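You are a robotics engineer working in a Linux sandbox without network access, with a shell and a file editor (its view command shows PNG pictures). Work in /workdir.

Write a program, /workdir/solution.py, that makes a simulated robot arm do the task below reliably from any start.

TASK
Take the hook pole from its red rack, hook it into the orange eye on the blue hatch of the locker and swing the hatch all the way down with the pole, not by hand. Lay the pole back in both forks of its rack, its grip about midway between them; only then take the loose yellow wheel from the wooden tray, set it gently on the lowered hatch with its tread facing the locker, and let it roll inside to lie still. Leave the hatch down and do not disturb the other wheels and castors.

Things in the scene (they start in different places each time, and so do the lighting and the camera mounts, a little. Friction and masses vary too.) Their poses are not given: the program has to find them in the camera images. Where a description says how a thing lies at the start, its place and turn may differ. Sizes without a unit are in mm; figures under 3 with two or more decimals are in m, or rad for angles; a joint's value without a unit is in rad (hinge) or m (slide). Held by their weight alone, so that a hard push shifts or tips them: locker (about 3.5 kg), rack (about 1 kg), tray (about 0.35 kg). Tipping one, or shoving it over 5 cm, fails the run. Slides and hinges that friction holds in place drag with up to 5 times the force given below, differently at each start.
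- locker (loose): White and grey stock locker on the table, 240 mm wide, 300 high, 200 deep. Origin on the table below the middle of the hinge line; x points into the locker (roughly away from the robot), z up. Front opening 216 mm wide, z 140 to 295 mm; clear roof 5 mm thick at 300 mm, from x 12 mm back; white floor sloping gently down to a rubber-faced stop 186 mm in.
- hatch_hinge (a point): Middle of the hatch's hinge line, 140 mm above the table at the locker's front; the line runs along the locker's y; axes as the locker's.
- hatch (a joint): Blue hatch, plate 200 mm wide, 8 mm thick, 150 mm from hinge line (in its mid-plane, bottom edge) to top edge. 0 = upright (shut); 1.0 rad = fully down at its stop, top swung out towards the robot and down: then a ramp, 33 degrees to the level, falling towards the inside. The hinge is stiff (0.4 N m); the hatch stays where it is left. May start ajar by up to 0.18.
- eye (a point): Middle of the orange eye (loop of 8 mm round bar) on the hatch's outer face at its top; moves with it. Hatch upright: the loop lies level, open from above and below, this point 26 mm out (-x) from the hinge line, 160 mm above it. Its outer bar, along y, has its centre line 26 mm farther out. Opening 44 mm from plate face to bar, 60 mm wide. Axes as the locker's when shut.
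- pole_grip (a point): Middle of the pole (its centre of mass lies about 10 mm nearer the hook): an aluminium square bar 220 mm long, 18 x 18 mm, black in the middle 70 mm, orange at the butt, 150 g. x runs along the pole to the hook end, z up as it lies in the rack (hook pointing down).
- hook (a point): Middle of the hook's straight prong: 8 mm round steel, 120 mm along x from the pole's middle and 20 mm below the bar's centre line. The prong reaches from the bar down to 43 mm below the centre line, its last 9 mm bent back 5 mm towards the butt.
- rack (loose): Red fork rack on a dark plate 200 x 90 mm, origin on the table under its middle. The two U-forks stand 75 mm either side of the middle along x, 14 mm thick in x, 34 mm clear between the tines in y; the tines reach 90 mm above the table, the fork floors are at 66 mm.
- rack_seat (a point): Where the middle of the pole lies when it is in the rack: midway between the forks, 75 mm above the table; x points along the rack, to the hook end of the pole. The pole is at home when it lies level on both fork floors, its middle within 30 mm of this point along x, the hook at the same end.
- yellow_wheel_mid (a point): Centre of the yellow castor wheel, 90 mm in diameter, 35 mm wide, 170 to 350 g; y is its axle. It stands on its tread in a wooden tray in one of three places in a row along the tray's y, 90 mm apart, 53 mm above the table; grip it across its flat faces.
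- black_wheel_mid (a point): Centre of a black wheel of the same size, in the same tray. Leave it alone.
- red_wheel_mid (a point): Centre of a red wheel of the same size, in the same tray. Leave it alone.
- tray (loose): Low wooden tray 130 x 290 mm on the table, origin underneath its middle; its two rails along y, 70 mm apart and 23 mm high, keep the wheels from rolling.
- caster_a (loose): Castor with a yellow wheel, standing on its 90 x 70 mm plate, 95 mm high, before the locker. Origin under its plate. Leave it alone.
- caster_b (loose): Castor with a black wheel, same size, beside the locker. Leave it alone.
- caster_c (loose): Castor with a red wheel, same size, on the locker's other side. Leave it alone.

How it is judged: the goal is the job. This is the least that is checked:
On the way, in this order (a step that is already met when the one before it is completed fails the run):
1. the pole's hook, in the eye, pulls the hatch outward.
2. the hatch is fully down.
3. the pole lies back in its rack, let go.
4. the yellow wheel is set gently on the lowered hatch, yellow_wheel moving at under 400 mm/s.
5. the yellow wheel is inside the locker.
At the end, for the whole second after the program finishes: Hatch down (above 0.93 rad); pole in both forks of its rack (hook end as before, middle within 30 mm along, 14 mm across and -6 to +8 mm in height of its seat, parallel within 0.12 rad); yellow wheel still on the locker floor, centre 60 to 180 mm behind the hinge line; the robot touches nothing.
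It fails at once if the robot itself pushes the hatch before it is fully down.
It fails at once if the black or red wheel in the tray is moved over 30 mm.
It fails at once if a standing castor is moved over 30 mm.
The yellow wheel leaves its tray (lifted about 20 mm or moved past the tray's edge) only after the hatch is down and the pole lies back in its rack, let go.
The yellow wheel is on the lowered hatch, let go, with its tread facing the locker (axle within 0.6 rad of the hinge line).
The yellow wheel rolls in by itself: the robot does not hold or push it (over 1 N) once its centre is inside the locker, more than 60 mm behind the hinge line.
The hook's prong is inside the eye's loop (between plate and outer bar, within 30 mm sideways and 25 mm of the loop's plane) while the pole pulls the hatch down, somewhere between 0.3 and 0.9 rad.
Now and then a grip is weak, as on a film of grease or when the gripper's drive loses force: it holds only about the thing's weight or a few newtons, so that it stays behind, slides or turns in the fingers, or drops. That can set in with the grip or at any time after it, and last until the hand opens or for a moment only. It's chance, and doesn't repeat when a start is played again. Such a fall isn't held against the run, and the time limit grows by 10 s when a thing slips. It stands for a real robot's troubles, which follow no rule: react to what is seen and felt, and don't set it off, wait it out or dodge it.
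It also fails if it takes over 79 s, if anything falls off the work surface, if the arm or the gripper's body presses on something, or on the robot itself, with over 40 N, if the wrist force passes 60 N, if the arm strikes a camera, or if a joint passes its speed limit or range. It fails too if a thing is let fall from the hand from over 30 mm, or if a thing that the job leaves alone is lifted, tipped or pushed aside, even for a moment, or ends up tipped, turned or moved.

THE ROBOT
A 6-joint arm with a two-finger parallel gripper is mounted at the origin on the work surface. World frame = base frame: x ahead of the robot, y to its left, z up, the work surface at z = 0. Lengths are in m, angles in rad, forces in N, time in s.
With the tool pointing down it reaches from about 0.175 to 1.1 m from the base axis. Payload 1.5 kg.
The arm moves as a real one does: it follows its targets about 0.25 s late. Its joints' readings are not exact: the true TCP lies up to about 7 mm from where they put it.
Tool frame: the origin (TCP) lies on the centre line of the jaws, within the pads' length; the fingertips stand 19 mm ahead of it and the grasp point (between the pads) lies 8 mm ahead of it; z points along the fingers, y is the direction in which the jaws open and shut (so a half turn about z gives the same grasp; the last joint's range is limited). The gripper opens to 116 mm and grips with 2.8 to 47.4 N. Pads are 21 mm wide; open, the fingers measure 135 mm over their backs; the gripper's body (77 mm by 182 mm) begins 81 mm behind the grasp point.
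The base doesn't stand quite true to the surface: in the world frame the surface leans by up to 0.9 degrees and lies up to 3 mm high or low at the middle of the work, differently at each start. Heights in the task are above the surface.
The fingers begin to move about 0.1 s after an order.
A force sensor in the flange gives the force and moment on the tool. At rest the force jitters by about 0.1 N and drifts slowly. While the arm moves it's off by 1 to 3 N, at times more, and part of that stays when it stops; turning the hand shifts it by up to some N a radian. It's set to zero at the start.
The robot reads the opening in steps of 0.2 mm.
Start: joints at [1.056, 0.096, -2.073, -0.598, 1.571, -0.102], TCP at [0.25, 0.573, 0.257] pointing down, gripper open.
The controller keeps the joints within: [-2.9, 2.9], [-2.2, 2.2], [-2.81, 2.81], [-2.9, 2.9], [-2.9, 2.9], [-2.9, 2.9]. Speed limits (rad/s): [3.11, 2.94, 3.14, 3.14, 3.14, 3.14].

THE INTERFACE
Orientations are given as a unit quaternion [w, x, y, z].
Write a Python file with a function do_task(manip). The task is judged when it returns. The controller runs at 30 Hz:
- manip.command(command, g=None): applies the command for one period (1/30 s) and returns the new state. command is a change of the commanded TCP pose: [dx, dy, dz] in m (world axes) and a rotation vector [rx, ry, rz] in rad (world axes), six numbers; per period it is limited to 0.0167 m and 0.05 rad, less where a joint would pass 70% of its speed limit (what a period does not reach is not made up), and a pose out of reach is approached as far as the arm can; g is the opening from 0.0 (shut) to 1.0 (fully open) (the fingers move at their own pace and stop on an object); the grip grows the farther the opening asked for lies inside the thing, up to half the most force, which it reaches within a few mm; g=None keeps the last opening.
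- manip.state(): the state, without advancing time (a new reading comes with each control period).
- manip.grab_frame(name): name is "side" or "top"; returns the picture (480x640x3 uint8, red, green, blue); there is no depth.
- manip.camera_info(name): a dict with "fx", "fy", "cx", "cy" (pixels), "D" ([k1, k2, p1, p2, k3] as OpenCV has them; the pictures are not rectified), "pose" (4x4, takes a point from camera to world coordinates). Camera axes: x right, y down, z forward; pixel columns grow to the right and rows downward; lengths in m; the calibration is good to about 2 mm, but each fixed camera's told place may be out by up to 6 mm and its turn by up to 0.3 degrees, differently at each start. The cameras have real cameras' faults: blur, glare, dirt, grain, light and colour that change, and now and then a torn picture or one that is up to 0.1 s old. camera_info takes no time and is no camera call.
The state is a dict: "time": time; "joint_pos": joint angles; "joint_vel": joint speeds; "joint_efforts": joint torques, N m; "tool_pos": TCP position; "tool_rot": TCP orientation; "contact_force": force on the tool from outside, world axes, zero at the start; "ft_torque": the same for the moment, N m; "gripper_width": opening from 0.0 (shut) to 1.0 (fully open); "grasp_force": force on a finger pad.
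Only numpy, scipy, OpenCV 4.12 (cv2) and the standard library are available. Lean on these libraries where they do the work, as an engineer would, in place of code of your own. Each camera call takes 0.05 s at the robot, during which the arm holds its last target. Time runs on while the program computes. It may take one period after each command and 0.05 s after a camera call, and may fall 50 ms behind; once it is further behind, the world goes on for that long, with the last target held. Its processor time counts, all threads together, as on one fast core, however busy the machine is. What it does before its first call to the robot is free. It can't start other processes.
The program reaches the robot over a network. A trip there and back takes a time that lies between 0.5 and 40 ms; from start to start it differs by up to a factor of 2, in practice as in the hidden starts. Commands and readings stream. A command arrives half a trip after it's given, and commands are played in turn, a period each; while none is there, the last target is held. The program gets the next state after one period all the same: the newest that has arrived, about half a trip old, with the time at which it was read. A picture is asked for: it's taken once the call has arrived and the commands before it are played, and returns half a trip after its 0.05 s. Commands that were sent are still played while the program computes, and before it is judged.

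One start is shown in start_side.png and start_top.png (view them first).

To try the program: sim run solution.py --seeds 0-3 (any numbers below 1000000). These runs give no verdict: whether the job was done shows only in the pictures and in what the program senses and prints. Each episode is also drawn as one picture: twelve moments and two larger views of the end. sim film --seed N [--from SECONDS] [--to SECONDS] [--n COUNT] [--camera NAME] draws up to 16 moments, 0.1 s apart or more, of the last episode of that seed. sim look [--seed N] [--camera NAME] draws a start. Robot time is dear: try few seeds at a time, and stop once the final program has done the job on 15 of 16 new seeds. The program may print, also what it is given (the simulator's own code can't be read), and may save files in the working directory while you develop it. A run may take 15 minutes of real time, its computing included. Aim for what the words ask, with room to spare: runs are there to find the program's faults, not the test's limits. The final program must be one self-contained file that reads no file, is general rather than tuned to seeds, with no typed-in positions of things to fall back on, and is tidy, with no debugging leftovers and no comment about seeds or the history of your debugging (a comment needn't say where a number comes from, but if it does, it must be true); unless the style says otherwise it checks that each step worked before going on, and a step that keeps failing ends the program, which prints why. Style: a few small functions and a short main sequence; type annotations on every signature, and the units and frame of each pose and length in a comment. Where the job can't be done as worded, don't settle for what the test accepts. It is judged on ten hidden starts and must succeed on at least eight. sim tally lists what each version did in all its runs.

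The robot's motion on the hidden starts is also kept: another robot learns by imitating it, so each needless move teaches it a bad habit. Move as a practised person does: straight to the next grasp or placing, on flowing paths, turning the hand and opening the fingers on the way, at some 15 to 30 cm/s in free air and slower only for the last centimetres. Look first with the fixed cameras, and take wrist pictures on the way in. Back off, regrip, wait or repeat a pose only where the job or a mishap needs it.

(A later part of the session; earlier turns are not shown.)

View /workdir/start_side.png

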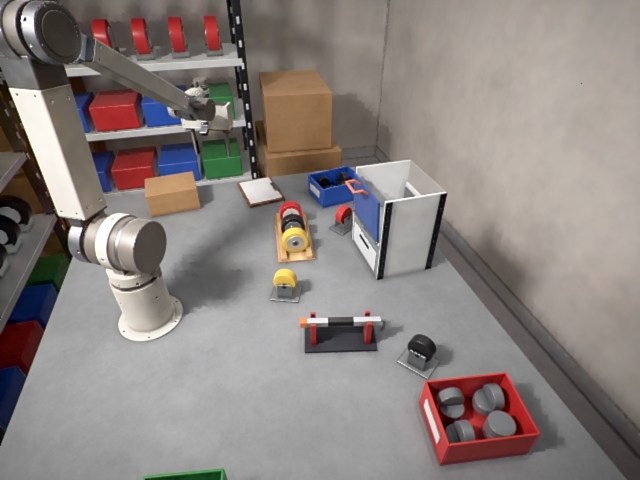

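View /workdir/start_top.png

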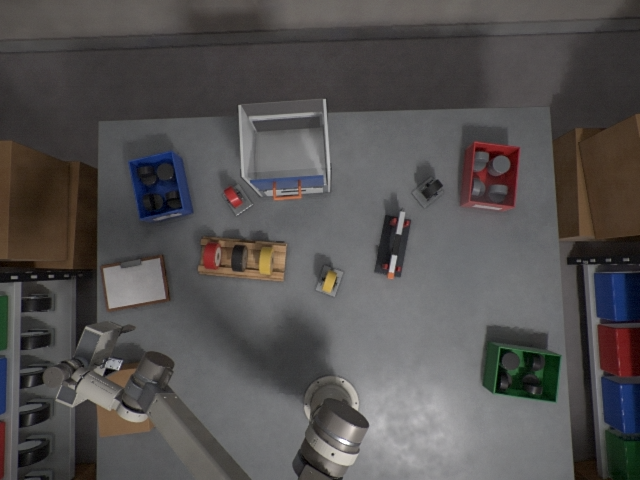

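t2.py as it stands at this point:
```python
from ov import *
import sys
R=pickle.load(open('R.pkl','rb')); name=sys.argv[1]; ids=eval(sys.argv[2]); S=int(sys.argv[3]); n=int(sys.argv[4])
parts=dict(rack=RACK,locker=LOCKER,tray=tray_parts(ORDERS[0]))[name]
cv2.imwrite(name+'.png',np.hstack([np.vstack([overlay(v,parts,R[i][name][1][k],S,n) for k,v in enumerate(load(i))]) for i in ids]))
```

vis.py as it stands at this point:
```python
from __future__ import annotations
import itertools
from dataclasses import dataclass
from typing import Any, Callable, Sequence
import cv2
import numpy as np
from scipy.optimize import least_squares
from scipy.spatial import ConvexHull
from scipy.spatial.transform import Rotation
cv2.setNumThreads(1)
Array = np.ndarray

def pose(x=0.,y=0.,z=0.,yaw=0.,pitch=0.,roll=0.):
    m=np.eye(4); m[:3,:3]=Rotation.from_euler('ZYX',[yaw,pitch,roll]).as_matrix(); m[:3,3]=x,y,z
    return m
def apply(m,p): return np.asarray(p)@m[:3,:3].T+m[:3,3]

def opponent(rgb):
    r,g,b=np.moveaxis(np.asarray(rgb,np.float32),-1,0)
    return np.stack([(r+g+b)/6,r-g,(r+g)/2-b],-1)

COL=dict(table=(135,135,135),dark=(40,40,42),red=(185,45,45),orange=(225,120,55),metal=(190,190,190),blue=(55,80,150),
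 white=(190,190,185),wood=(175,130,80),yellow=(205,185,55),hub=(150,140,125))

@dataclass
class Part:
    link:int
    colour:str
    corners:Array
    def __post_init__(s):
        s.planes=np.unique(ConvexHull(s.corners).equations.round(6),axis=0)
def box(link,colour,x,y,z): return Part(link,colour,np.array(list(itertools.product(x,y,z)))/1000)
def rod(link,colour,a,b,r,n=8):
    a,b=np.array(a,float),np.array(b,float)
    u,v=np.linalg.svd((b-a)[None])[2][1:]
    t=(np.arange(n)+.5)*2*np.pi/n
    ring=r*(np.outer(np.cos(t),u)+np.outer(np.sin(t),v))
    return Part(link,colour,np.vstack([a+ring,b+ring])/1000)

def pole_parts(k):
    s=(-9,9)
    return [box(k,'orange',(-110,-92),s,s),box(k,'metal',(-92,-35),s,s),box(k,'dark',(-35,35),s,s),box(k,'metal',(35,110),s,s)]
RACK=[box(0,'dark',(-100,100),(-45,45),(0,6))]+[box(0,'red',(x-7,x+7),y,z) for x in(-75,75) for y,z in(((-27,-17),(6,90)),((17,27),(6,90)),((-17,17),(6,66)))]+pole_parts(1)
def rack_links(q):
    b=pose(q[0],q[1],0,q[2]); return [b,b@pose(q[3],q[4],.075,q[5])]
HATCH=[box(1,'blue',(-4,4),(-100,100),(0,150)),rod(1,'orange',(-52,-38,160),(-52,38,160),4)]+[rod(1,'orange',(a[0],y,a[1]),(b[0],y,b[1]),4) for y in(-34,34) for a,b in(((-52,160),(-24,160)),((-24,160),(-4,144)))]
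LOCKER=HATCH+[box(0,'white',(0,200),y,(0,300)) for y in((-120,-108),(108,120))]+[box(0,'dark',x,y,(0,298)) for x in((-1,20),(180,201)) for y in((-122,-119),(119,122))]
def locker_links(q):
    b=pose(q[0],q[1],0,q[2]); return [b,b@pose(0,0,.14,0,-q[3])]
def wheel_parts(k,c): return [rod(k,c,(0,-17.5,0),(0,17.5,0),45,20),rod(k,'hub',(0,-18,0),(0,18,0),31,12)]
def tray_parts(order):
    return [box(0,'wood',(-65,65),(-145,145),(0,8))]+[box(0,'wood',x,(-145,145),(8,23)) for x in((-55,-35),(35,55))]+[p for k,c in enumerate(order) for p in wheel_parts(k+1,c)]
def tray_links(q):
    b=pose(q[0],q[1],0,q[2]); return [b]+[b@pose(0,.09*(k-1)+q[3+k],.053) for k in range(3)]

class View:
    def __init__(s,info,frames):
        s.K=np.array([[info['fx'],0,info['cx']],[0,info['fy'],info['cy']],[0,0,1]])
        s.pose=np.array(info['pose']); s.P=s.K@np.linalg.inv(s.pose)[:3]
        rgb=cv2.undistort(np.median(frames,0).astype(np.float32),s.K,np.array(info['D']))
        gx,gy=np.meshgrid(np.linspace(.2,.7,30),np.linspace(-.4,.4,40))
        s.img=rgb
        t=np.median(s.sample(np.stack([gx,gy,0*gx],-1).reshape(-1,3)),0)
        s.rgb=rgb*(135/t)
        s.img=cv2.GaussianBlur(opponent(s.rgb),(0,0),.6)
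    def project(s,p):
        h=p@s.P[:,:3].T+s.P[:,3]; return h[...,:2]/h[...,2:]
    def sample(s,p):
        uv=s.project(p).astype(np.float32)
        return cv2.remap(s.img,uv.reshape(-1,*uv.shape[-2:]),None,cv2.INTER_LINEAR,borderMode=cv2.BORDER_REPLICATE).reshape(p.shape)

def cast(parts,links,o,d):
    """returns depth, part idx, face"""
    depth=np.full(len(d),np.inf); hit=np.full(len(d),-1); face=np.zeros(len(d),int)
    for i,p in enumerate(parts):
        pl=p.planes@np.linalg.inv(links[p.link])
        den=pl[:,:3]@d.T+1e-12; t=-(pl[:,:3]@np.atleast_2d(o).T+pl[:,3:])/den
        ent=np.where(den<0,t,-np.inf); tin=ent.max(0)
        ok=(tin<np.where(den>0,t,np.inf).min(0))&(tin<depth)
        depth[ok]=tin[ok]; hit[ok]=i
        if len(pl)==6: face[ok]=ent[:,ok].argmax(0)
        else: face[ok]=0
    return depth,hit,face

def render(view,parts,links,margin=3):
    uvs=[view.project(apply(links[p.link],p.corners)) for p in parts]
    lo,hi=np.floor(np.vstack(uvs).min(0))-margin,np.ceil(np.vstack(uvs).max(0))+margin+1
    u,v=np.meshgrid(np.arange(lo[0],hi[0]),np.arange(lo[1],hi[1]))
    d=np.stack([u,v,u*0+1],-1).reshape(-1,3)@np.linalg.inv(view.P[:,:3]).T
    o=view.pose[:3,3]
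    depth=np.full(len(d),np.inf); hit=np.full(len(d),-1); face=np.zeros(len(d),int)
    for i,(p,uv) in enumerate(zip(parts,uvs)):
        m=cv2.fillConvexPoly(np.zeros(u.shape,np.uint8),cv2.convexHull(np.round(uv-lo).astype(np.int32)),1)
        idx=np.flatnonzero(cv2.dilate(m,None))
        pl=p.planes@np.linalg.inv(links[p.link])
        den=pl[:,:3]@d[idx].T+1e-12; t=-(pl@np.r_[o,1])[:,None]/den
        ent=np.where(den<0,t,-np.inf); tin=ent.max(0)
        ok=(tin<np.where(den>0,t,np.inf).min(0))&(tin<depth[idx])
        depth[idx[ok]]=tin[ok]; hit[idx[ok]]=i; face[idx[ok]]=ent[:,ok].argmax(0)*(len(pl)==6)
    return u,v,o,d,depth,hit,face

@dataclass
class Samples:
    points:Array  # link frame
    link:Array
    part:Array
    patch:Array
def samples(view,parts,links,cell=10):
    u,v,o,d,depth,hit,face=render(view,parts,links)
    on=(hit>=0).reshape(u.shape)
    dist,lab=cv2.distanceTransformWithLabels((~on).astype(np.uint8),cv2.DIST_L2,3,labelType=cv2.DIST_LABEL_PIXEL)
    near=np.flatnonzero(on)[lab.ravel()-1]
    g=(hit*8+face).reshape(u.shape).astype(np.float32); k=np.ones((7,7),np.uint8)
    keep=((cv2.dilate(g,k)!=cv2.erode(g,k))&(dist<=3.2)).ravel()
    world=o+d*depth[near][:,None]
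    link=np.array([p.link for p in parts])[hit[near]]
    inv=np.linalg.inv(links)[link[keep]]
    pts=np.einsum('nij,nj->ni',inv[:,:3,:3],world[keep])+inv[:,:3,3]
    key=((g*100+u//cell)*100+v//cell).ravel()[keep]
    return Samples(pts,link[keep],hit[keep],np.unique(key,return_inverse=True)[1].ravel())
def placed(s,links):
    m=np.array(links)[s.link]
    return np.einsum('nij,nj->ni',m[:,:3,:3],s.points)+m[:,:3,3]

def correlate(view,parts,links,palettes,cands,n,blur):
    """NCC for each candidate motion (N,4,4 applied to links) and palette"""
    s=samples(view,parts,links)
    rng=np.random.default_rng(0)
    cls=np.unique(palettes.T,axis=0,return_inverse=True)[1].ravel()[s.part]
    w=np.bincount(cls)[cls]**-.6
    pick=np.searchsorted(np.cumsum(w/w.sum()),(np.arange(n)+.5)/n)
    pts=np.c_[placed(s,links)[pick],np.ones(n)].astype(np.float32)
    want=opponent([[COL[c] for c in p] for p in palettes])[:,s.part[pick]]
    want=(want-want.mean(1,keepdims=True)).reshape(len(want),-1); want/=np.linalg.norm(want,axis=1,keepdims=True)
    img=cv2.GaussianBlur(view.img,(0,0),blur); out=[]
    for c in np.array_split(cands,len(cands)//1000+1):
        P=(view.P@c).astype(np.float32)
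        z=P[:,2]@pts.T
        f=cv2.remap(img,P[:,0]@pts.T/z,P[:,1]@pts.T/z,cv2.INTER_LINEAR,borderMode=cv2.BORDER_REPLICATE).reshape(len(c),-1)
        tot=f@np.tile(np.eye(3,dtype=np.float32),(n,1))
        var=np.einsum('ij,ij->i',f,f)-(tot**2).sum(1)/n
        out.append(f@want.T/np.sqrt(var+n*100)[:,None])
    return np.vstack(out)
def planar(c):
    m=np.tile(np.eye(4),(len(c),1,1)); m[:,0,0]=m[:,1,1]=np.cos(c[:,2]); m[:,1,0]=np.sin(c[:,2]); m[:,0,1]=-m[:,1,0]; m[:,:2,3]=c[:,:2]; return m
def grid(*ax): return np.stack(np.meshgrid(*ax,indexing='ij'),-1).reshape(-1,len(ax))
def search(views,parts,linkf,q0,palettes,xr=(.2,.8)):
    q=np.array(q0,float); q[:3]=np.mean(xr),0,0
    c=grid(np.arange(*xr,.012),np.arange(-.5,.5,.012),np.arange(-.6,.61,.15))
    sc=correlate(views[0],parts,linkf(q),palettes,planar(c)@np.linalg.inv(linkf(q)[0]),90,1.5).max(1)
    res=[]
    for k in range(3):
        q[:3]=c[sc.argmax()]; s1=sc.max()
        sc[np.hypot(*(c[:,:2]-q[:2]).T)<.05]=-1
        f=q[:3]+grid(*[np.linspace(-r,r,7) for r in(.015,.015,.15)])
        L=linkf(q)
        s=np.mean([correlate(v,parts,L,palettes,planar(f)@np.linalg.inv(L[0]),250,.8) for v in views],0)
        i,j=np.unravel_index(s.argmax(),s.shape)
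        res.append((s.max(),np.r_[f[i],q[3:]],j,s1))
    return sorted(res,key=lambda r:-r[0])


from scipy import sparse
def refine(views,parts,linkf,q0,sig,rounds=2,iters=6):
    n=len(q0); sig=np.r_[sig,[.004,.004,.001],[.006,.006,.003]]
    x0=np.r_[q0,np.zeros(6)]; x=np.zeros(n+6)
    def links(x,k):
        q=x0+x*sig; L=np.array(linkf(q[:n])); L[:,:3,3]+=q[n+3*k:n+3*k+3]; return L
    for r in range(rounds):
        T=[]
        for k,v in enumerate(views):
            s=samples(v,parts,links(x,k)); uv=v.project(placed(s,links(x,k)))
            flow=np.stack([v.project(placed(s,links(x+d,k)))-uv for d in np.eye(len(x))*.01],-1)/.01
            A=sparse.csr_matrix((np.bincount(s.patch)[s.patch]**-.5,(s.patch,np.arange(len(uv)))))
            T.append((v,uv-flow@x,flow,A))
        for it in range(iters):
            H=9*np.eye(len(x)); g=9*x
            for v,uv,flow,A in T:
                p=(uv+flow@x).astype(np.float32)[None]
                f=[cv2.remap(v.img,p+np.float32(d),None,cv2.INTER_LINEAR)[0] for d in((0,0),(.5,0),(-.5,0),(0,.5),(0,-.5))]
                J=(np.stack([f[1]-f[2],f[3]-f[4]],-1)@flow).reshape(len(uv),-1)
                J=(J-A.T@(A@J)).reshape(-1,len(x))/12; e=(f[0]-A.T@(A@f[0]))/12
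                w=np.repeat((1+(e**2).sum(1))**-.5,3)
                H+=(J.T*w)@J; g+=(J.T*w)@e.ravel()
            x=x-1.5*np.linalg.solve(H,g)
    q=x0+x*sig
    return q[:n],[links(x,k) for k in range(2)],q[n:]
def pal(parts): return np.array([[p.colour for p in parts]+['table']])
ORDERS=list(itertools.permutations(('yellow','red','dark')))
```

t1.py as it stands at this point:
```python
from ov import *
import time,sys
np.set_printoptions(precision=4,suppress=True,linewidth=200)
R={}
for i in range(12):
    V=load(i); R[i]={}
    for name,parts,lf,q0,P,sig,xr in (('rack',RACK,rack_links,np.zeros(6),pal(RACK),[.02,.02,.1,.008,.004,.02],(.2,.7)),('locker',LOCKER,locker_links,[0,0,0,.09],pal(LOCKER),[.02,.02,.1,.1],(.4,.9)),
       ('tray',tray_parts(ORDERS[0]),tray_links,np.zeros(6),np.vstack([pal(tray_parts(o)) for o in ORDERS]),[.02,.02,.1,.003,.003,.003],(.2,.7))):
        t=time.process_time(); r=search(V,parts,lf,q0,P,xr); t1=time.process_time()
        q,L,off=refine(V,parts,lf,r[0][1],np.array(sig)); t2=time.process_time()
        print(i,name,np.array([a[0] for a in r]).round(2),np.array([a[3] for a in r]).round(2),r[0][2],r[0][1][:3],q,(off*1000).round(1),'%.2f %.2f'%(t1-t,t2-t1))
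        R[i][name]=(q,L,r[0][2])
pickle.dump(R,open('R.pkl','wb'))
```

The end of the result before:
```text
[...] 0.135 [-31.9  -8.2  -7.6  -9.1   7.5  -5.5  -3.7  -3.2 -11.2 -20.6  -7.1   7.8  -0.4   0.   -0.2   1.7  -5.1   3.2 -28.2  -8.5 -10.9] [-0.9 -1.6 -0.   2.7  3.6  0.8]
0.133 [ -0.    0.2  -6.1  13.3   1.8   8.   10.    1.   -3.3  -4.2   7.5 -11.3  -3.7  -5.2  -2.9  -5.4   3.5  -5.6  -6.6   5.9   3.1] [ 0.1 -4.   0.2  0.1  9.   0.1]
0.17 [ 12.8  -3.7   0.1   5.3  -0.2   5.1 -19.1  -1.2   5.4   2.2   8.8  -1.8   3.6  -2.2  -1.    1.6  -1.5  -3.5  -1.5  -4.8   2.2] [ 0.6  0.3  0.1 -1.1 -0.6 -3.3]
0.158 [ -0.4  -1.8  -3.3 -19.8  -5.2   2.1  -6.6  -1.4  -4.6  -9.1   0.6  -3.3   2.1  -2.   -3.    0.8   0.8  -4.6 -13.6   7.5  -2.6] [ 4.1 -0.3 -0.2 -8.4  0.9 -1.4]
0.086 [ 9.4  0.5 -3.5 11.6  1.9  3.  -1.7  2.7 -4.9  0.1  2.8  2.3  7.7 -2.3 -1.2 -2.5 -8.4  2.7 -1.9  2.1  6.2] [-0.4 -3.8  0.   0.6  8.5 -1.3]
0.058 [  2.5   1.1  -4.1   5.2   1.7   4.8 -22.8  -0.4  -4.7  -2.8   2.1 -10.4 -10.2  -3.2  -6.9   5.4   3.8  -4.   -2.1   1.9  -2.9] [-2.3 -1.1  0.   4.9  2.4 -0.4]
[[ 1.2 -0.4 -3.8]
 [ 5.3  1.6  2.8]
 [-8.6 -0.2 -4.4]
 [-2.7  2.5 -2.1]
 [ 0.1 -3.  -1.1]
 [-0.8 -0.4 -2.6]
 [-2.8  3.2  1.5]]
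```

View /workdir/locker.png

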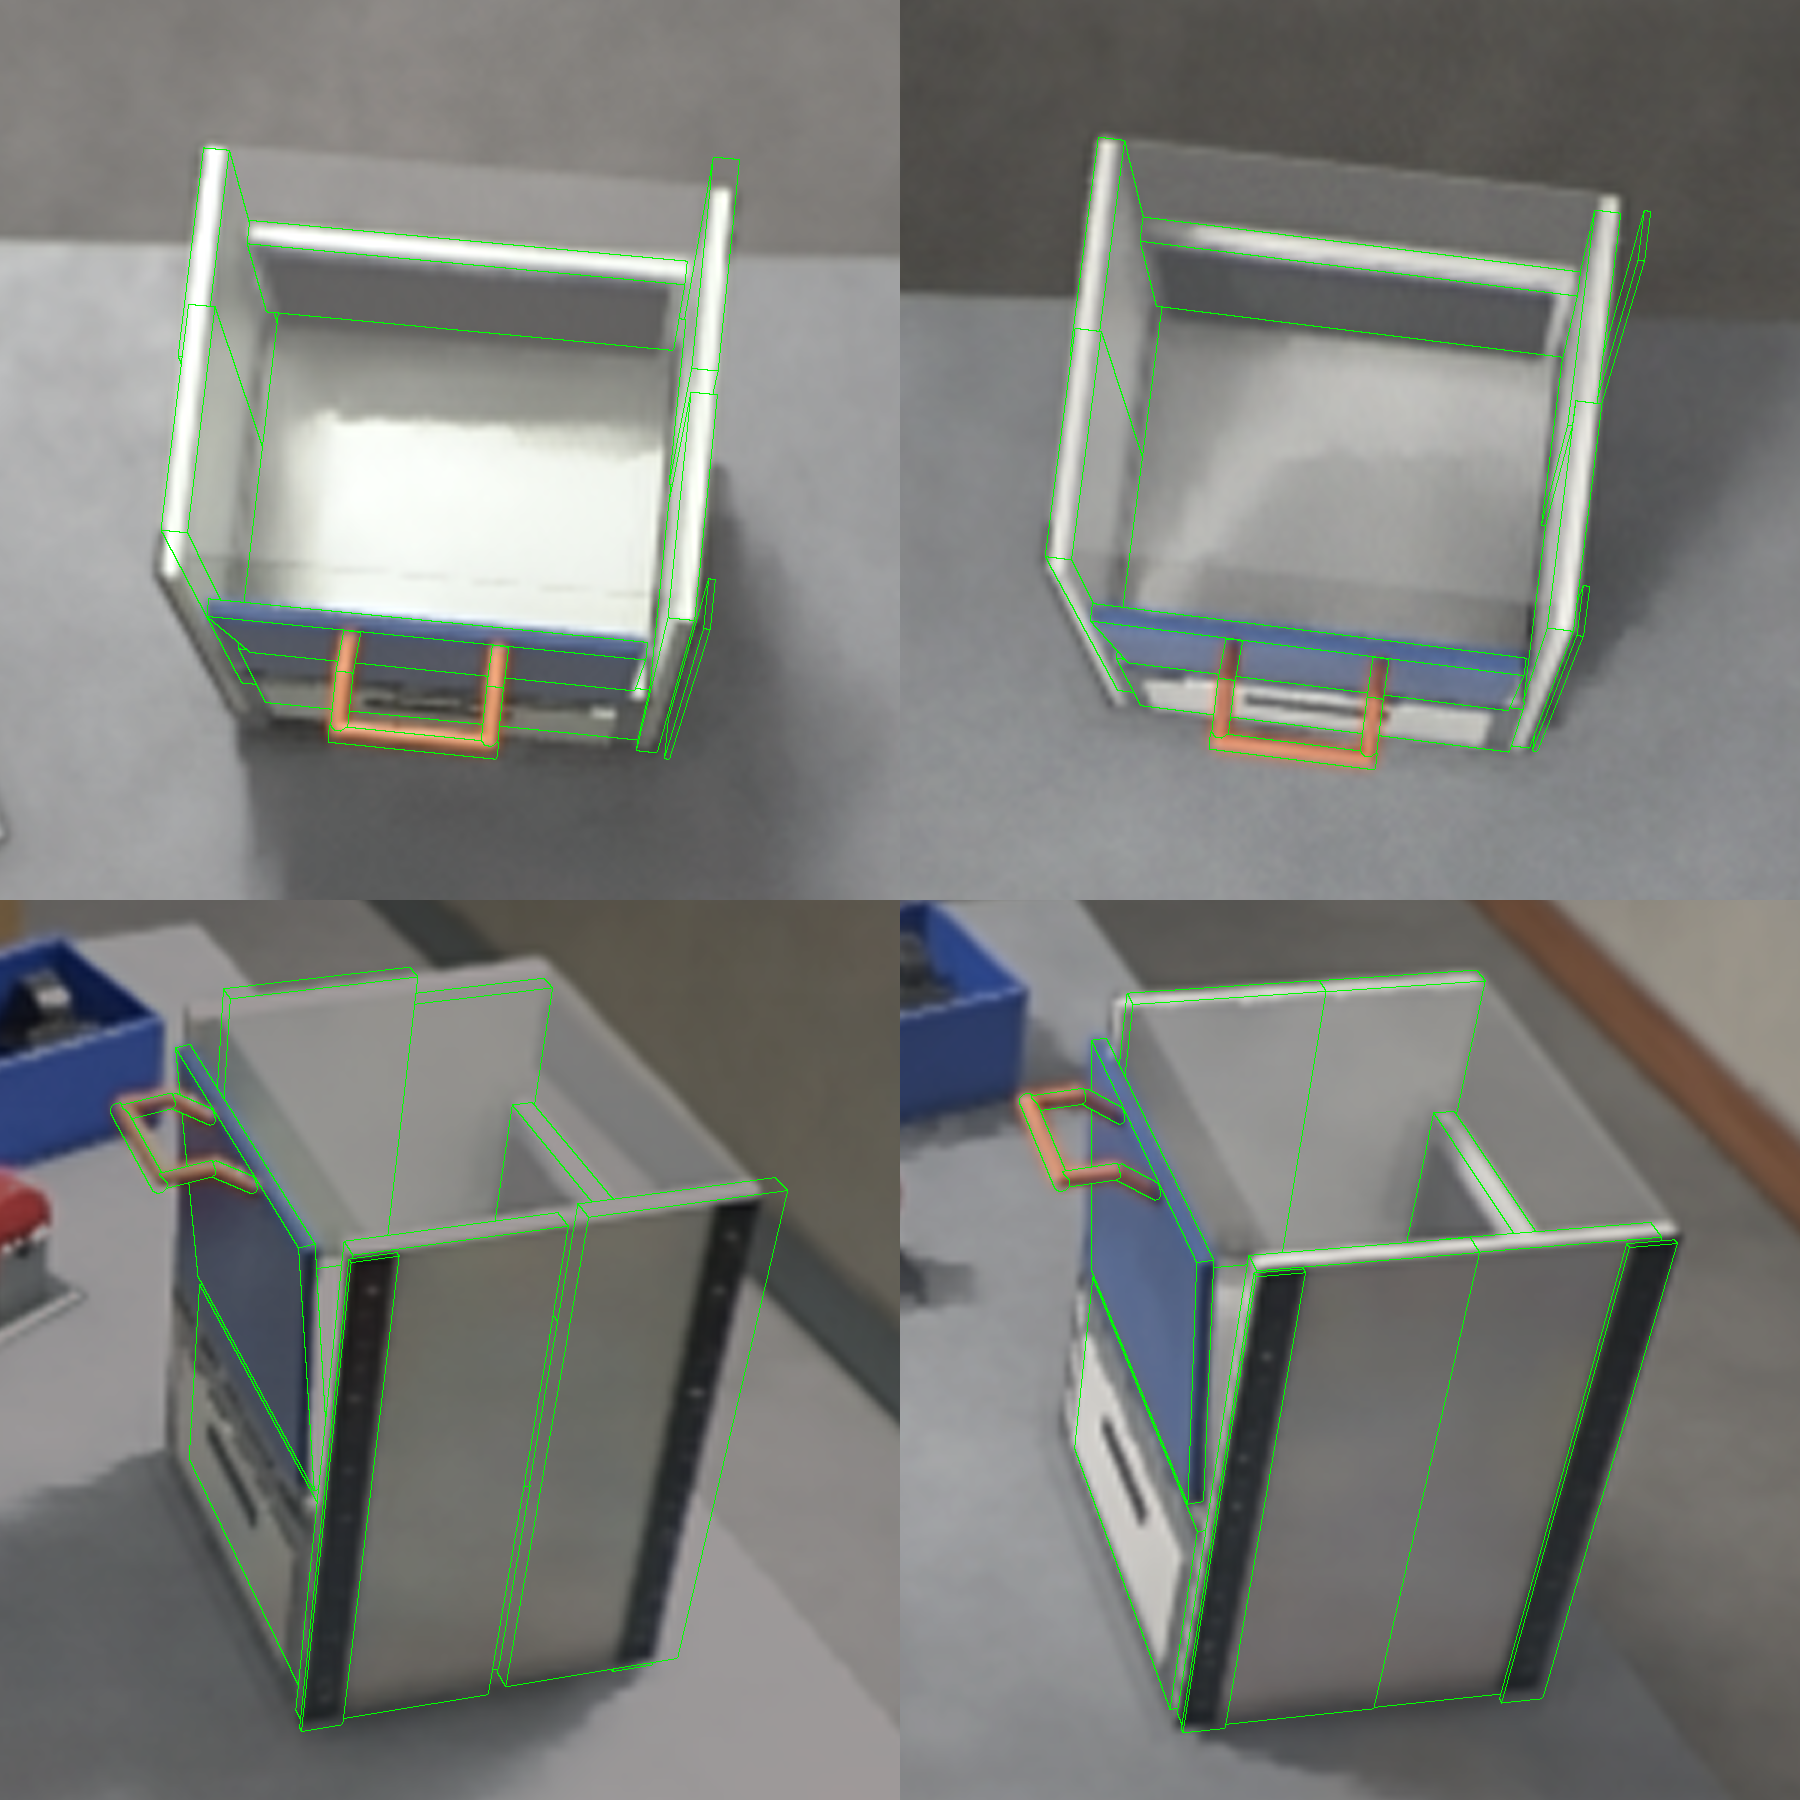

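```bash
cd /workdir; python3 - <<'E'
s=open('vis.py').read()
a=s.index('LOCKER=');b=s.index('def locker_links')
s=s[:a]+"""LOCKER=HATCH+[box(0,'white',(-6,200),y,(0,300)) for y in((-120,-108),(108,120))]+[box(0,'dark',x,y,(0,299)) for x in((-6,17),(177,200)) for y in((-123,-120),(120,123))]+[box(0,'white',(0,190),(-108,108),(0,130)),box(0,'white',(190,200),(-108,108),(0,215)),box(0,'rubber',(186,190),(-104,104),(130,210))]
"""+s[b:]
s=s.replace("hub=(","rubber=(90,90,90),hub=(").replace("(0,18,0),31,12","(0,18,0),33,12").replace("(-100,100),(-45,45),(0,6)","(-100,100),(-45,45),(0,8)")
s=s.replace("pose(0,.09*(k-1)+q[3+k],.053)","pose(q[6+k],.09*(k-1)+q[3+k],.053)")
open('vis.py','w').write(s)
s=open('t1.py').read()
s=s.replace("tray_links,np.zeros(6)","tray_links,np.zeros(9)").replace(".003,.003,.003]",".003,.003,.003,.003,.003,.003]")
open('t1.py','w').write(s)
E
export OMP_NUM_THREADS=1 OPENBLAS_NUM_THREADS=1; python3 t1.py | sort -k2,2 -s;python3 t2.py locker [7,10,0,9] 4 145
```

View /workdir/locker.png

```text
0 locker [0.5  0.29 0.22] [0.5  0.52 0.42] 0 [ 0.671  0.052 -0.1  ] [ 0.68    0.0519 -0.1296  0.1524] [ 2.2  0.9  1.  -4.  -2.1  0.4] 0.17 0.16
1 locker [0.55 0.18 0.15] [0.65 0.45 0.44] 0 [0.729 0.023 0.1  ] [0.7338 0.0265 0.1127 0.1192] [-1.7  1.2 -0.1  4.3 -2.4 -8.1] 0.19 0.19
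2 locker [0.55 0.26 0.2 ] [0.61 0.47 0.43] 0 [ 0.693  0.081 -0.1  ] [ 0.6999  0.0831 -0.1011  0.1427] [-0.1 -3.2  0.6  0.8  7.3 -4.8] 0.16 0.17
3 locker [0.56 0.26 0.2 ] [0.56 0.45 0.47] 0 [ 0.707 -0.13   0.   ] [ 0.7048 -0.1288  0.0182  0.0747] [-0.6 -1.2  0.1  1.   2.8 -4.2] 0.16 0.19
4 locker [0.74 0.37 0.19] [0.66 0.42 0.46] 0 [ 0.724 -0.037 -0.1  ] [ 0.7263 -0.035  -0.1077  0.1174] [-0.5  0.4 -0.3  1.4 -0.7 -0.5] 0.16 0.18
5 locker [0.47 0.26 0.15] [0.6  0.53 0.44] 0 [ 0.736  0.153 -0.1  ] [ 0.7435  0.1582 -0.065   0.1415] [-0.2 -8.6  0.3  1.2 19.8 -3.5] 0.16 0.17
6 locker [0.64 0.24 0.18] [0.73 0.56 0.56] 0 [ 0.712 -0.044  0.   ] [ 0.7099 -0.0424 -0.0338  0.0923] [-1.8 -3.2  0.5  3.9  7.3 -5.3] 0.15 0.18
7 locker [0.61 0.27 0.26] [0.63 0.43 0.51] 0 [ 0.712  0.016 -0.05 ] [ 0.7148  0.0213 -0.0636  0.1115] [-0.9 -4.8  0.4  2.2 11.4 -3.1] 0.19 0.17
8 locker [0.53 0.26 0.24] [0.67 0.49 0.46] 0 [0.652 0.1   0.05 ] [0.6601 0.1029 0.0475 0.1626] [ 0.7  1.3  0.1 -0.9 -2.6 -1.9] 0.18 0.16
9 locker [0.51 0.18 0.17] [0.66 0.37 0.41] 0 [ 0.693 -0.121  0.1  ] [ 0.6966 -0.1199  0.0705  0.1363] [ 3.3  0.1 -0.1 -7.2 -0.2 -3.9] 0.15 0.19
10 locker [0.66 0.28 0.26] [0.61 0.51 0.51] 0 [ 0.748  0.009 -0.1  ] [ 0.7508  0.0099 -0.087   0.0985] [-0.2 -2.2 -0.1  0.8  5.  -1. ] 0.15 0.16
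11 locker [0.55 0.25 0.24] [0.48 0.36 0.39] 0 [ 0.669 -0.097 -0.1  ] [ 0.668  -0.0963 -0.1091  0.0916] [-2.6 -2.1 -0.1  5.7  4.7 -1.4] 0.14 0.16
0 rack [0.56 0.31 0.28] [0.41 0.42 0.4 ] 0 [0.368 0.371 0.   ] [ 0.3703  0.3724  0.0124  0.0034 -0.0018  0.0061] [ 2.1 -0.5  0.  -4.6  1.2  0.7] 0.13 0.08
1 rack [0.62 0.46 0.3 ] [0.63 0.48 0.47] 0 [ 0.488 -0.337  0.05 ] [ 0.4892 -0.339   0.0244 -0.0016  0.0015  0.0027] [-1.2  3.5 -0.1  2.9 -8.1 -3. ] 0.12 0.10
2 rack [0.73 0.37 0.29] [0.59 0.49 0.46] 0 [ 0.358 -0.378 -0.1  ] [ 0.3605 -0.3779 -0.1099 -0.0009  0.0016  0.0052] [ 0.5  0.4  0.  -0.8 -0.9 -0.7] 0.13 0.10
3 rack [0.64 0.4  0.33] [0.55 0.47 0.46] 0 [0.356 0.357 0.1  ] [0.3533 0.3556 0.1113 0.003  0.0012 0.0181] [-0.5  2.3  0.   1.  -5.2 -3. ] 0.12 0.07
4 rack [0.6  0.35 0.14] [0.52 0.44 0.42] 0 [0.505 0.189 0.15 ] [ 0.4991  0.1898  0.1653  0.0081 -0.0007  0.0149] [ 0.7 -1.2 -0.  -2.1  2.8 -0.4] 0.12 0.08
5 rack [0.52 0.35 0.34] [0.43 0.43 0.42] 0 [ 0.332  0.383 -0.25 ] [ 0.3288  0.3835 -0.2291  0.0068 -0.0012 -0.0028] [ 0.6 -1.7 -0.  -1.6  3.9  1.7] 0.12 0.08
6 rack [0.56 0.26 0.23] [0.59 0.51 0.5 ] 0 [ 0.373 -0.224  0.1  ] [ 0.3713 -0.224   0.0876  0.0063  0.0009  0.0026] [-1.4 -2.7  0.   3.   6.1  2.5] 0.12 0.10
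7 rack [0.74 0.29 0.26] [0.65 0.46 0.48] 0 [ 0.452 -0.277  0.15 ] [ 0.4524 -0.2774  0.154   0.0004 -0.0001 -0.007 ] [ 1.4 -0.9  0.  -3.   2.  -0.5] 0.12 0.10
8 rack [0.74 0.36 0.23] [0.68 0.46 0.45] 0 [ 0.435  0.22  -0.2  ] [ 0.4352  0.2189 -0.2     0.0041 -0.0015  0.0028] [ 0.9  2.2  0.  -2.  -5.1 -1.4] 0.12 0.09
9 rack [0.6  0.3  0.14] [0.56 0.33 0.4 ] 0 [ 0.512 -0.222 -0.25 ] [ 0.5159 -0.2217 -0.2395 -0.0109  0.0015  0.0005] [-2.2  1.2  0.   5.3 -2.6 -0.8] 0.11 0.09
10 rack [0.52 0.29 0.19] [0.48 0.47 0.49] 0 [ 0.411  0.328 -0.05 ] [ 0.4064  0.3301 -0.049   0.005  -0.0017 -0.0039] [ 1.  -3.6 -0.  -2.7  8.2  3.6] 0.13 0.07
11 rack [0.67 0.35 0.34] [0.54 0.33 0.33] 0 [0.38  0.374 0.25 ] [ 0.3795  0.3709  0.2215 -0.0044  0.0003  0.0058] [-1.9 -0.1  0.   4.1 -0.1  0.2] 0.11 0.07
0 tray [0.78 0.66 0.45] [0.67 0.72 0.53] 5 [ 0.418 -0.339 -0.1  ] [ 0.4192 -0.3418 -0.1173  0.0006  0.0018  0.0024  0.0035  0.0001  0.0005] [ 1.4  0.4 -0.1 -3.1 -1.2 -0.7] 0.14 0.17
1 tray [0.69 0.58 0.34] [0.76 0.53 0.52] 5 [ 0.488  0.376 -0.05 ] [ 0.488   0.3754 -0.0782 -0.0021 -0.0032 -0.0034  0.0007  0.0005  0.0009] [ -1.8   4.5   0.2   4.1 -10.1  -3. ] 0.14 0.13
2 tray [0.69 0.6  0.43] [0.75 0.7  0.52] 0 [0.457 0.359 0.25 ] [ 0.4548  0.3627  0.2417 -0.0027 -0.0021 -0.0051  0.0009  0.0004 -0.0023] [ 1.2 -1.2  0.  -2.8  3.   0.6] 0.14 0.13
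3 tray [0.74 0.61 0.48] [0.79 0.7  0.56] 4 [ 0.387 -0.188  0.   ] [ 0.3861 -0.1895  0.0417  0.0008  0.001  -0.0013 -0.0056  0.0003 -0.0019] [-0.4  0.5  0.   0.9 -1.2 -3.2] 0.14 0.16
4 tray [0.78 0.64 0.47] [0.83 0.57 0.6 ] 2 [ 0.452 -0.176  0.05 ] [ 0.45   -0.177   0.0696  0.      0.0008  0.0027  0.0019  0.0007  0.0021] [-0.8 -1.1 -0.1  1.6  2.3 -2.4] 0.14 0.15
5 tray [0.75 0.65 0.38] [0.69 0.8  0.65] 5 [ 0.541 -0.296  0.15 ] [ 0.5401 -0.2957  0.1468 -0.001   0.0017  0.0018 -0.0002  0.0017  0.0008] [-0.3  0.5 -0.1  0.6 -1.2 -2.8] 0.14 0.17
6 tray [0.68 0.58 0.46] [0.76 0.77 0.62] 4 [0.337 0.335 0.25 ] [ 0.3336  0.3359  0.2104 -0.0025 -0.0015  0.0017  0.0046  0.004   0.0031] [-1.8 -2.6  0.1  3.8  5.9  3.1] 0.14 0.13
7 tray [0.73 0.6  0.42] [0.71 0.66 0.59] 4 [ 0.43   0.273 -0.1  ] [ 0.4308  0.2744 -0.1041 -0.0047 -0.0017 -0.0017 -0.0011 -0.0006 -0.0011] [ 1.7 -2.1  0.  -3.8  4.8  1.7] 0.14 0.13
8 tray [0.72 0.45 0.41] [0.73 0.53 0.46] 1 [ 0.445 -0.272  0.   ] [ 0.4467 -0.2692  0.0294  0.0015  0.002   0.004   0.0011  0.0013  0.0009] [ 0.5  0.7  0.1 -1.  -1.3 -5.6] 0.13 0.15
9 tray [0.65 0.58 0.37] [0.71 0.67 0.45] 0 [0.382 0.359 0.1  ] [ 0.3856  0.3623  0.1145 -0.0024 -0.0026 -0.0044  0.0007 -0.0011 -0.0004] [ 4.3 -0.6  0.  -9.3  1.7 -0.2] 0.13 0.13
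10 tray [0.71 0.66 0.41] [0.86 0.8  0.62] 0 [ 0.397 -0.188  0.2  ] [ 0.3939 -0.19    0.2206 -0.001   0.     -0.0002 -0.0015 -0.0005  0.0006] [ 0.1 -2.3 -0.1 -0.5  5.1  1.8] 0.12 0.14
11 tray [0.49 0.44 0.17] [0.51 0.57 0.47] 4 [ 0.365 -0.217  0.   ] [ 0.3591 -0.2161 -0.0396  0.0017  0.0021  0.0011  0.0019  0.001   0.0016] [-0.2  0.8  0.   0.  -1.7 -2.5] 0.12 0.14
```

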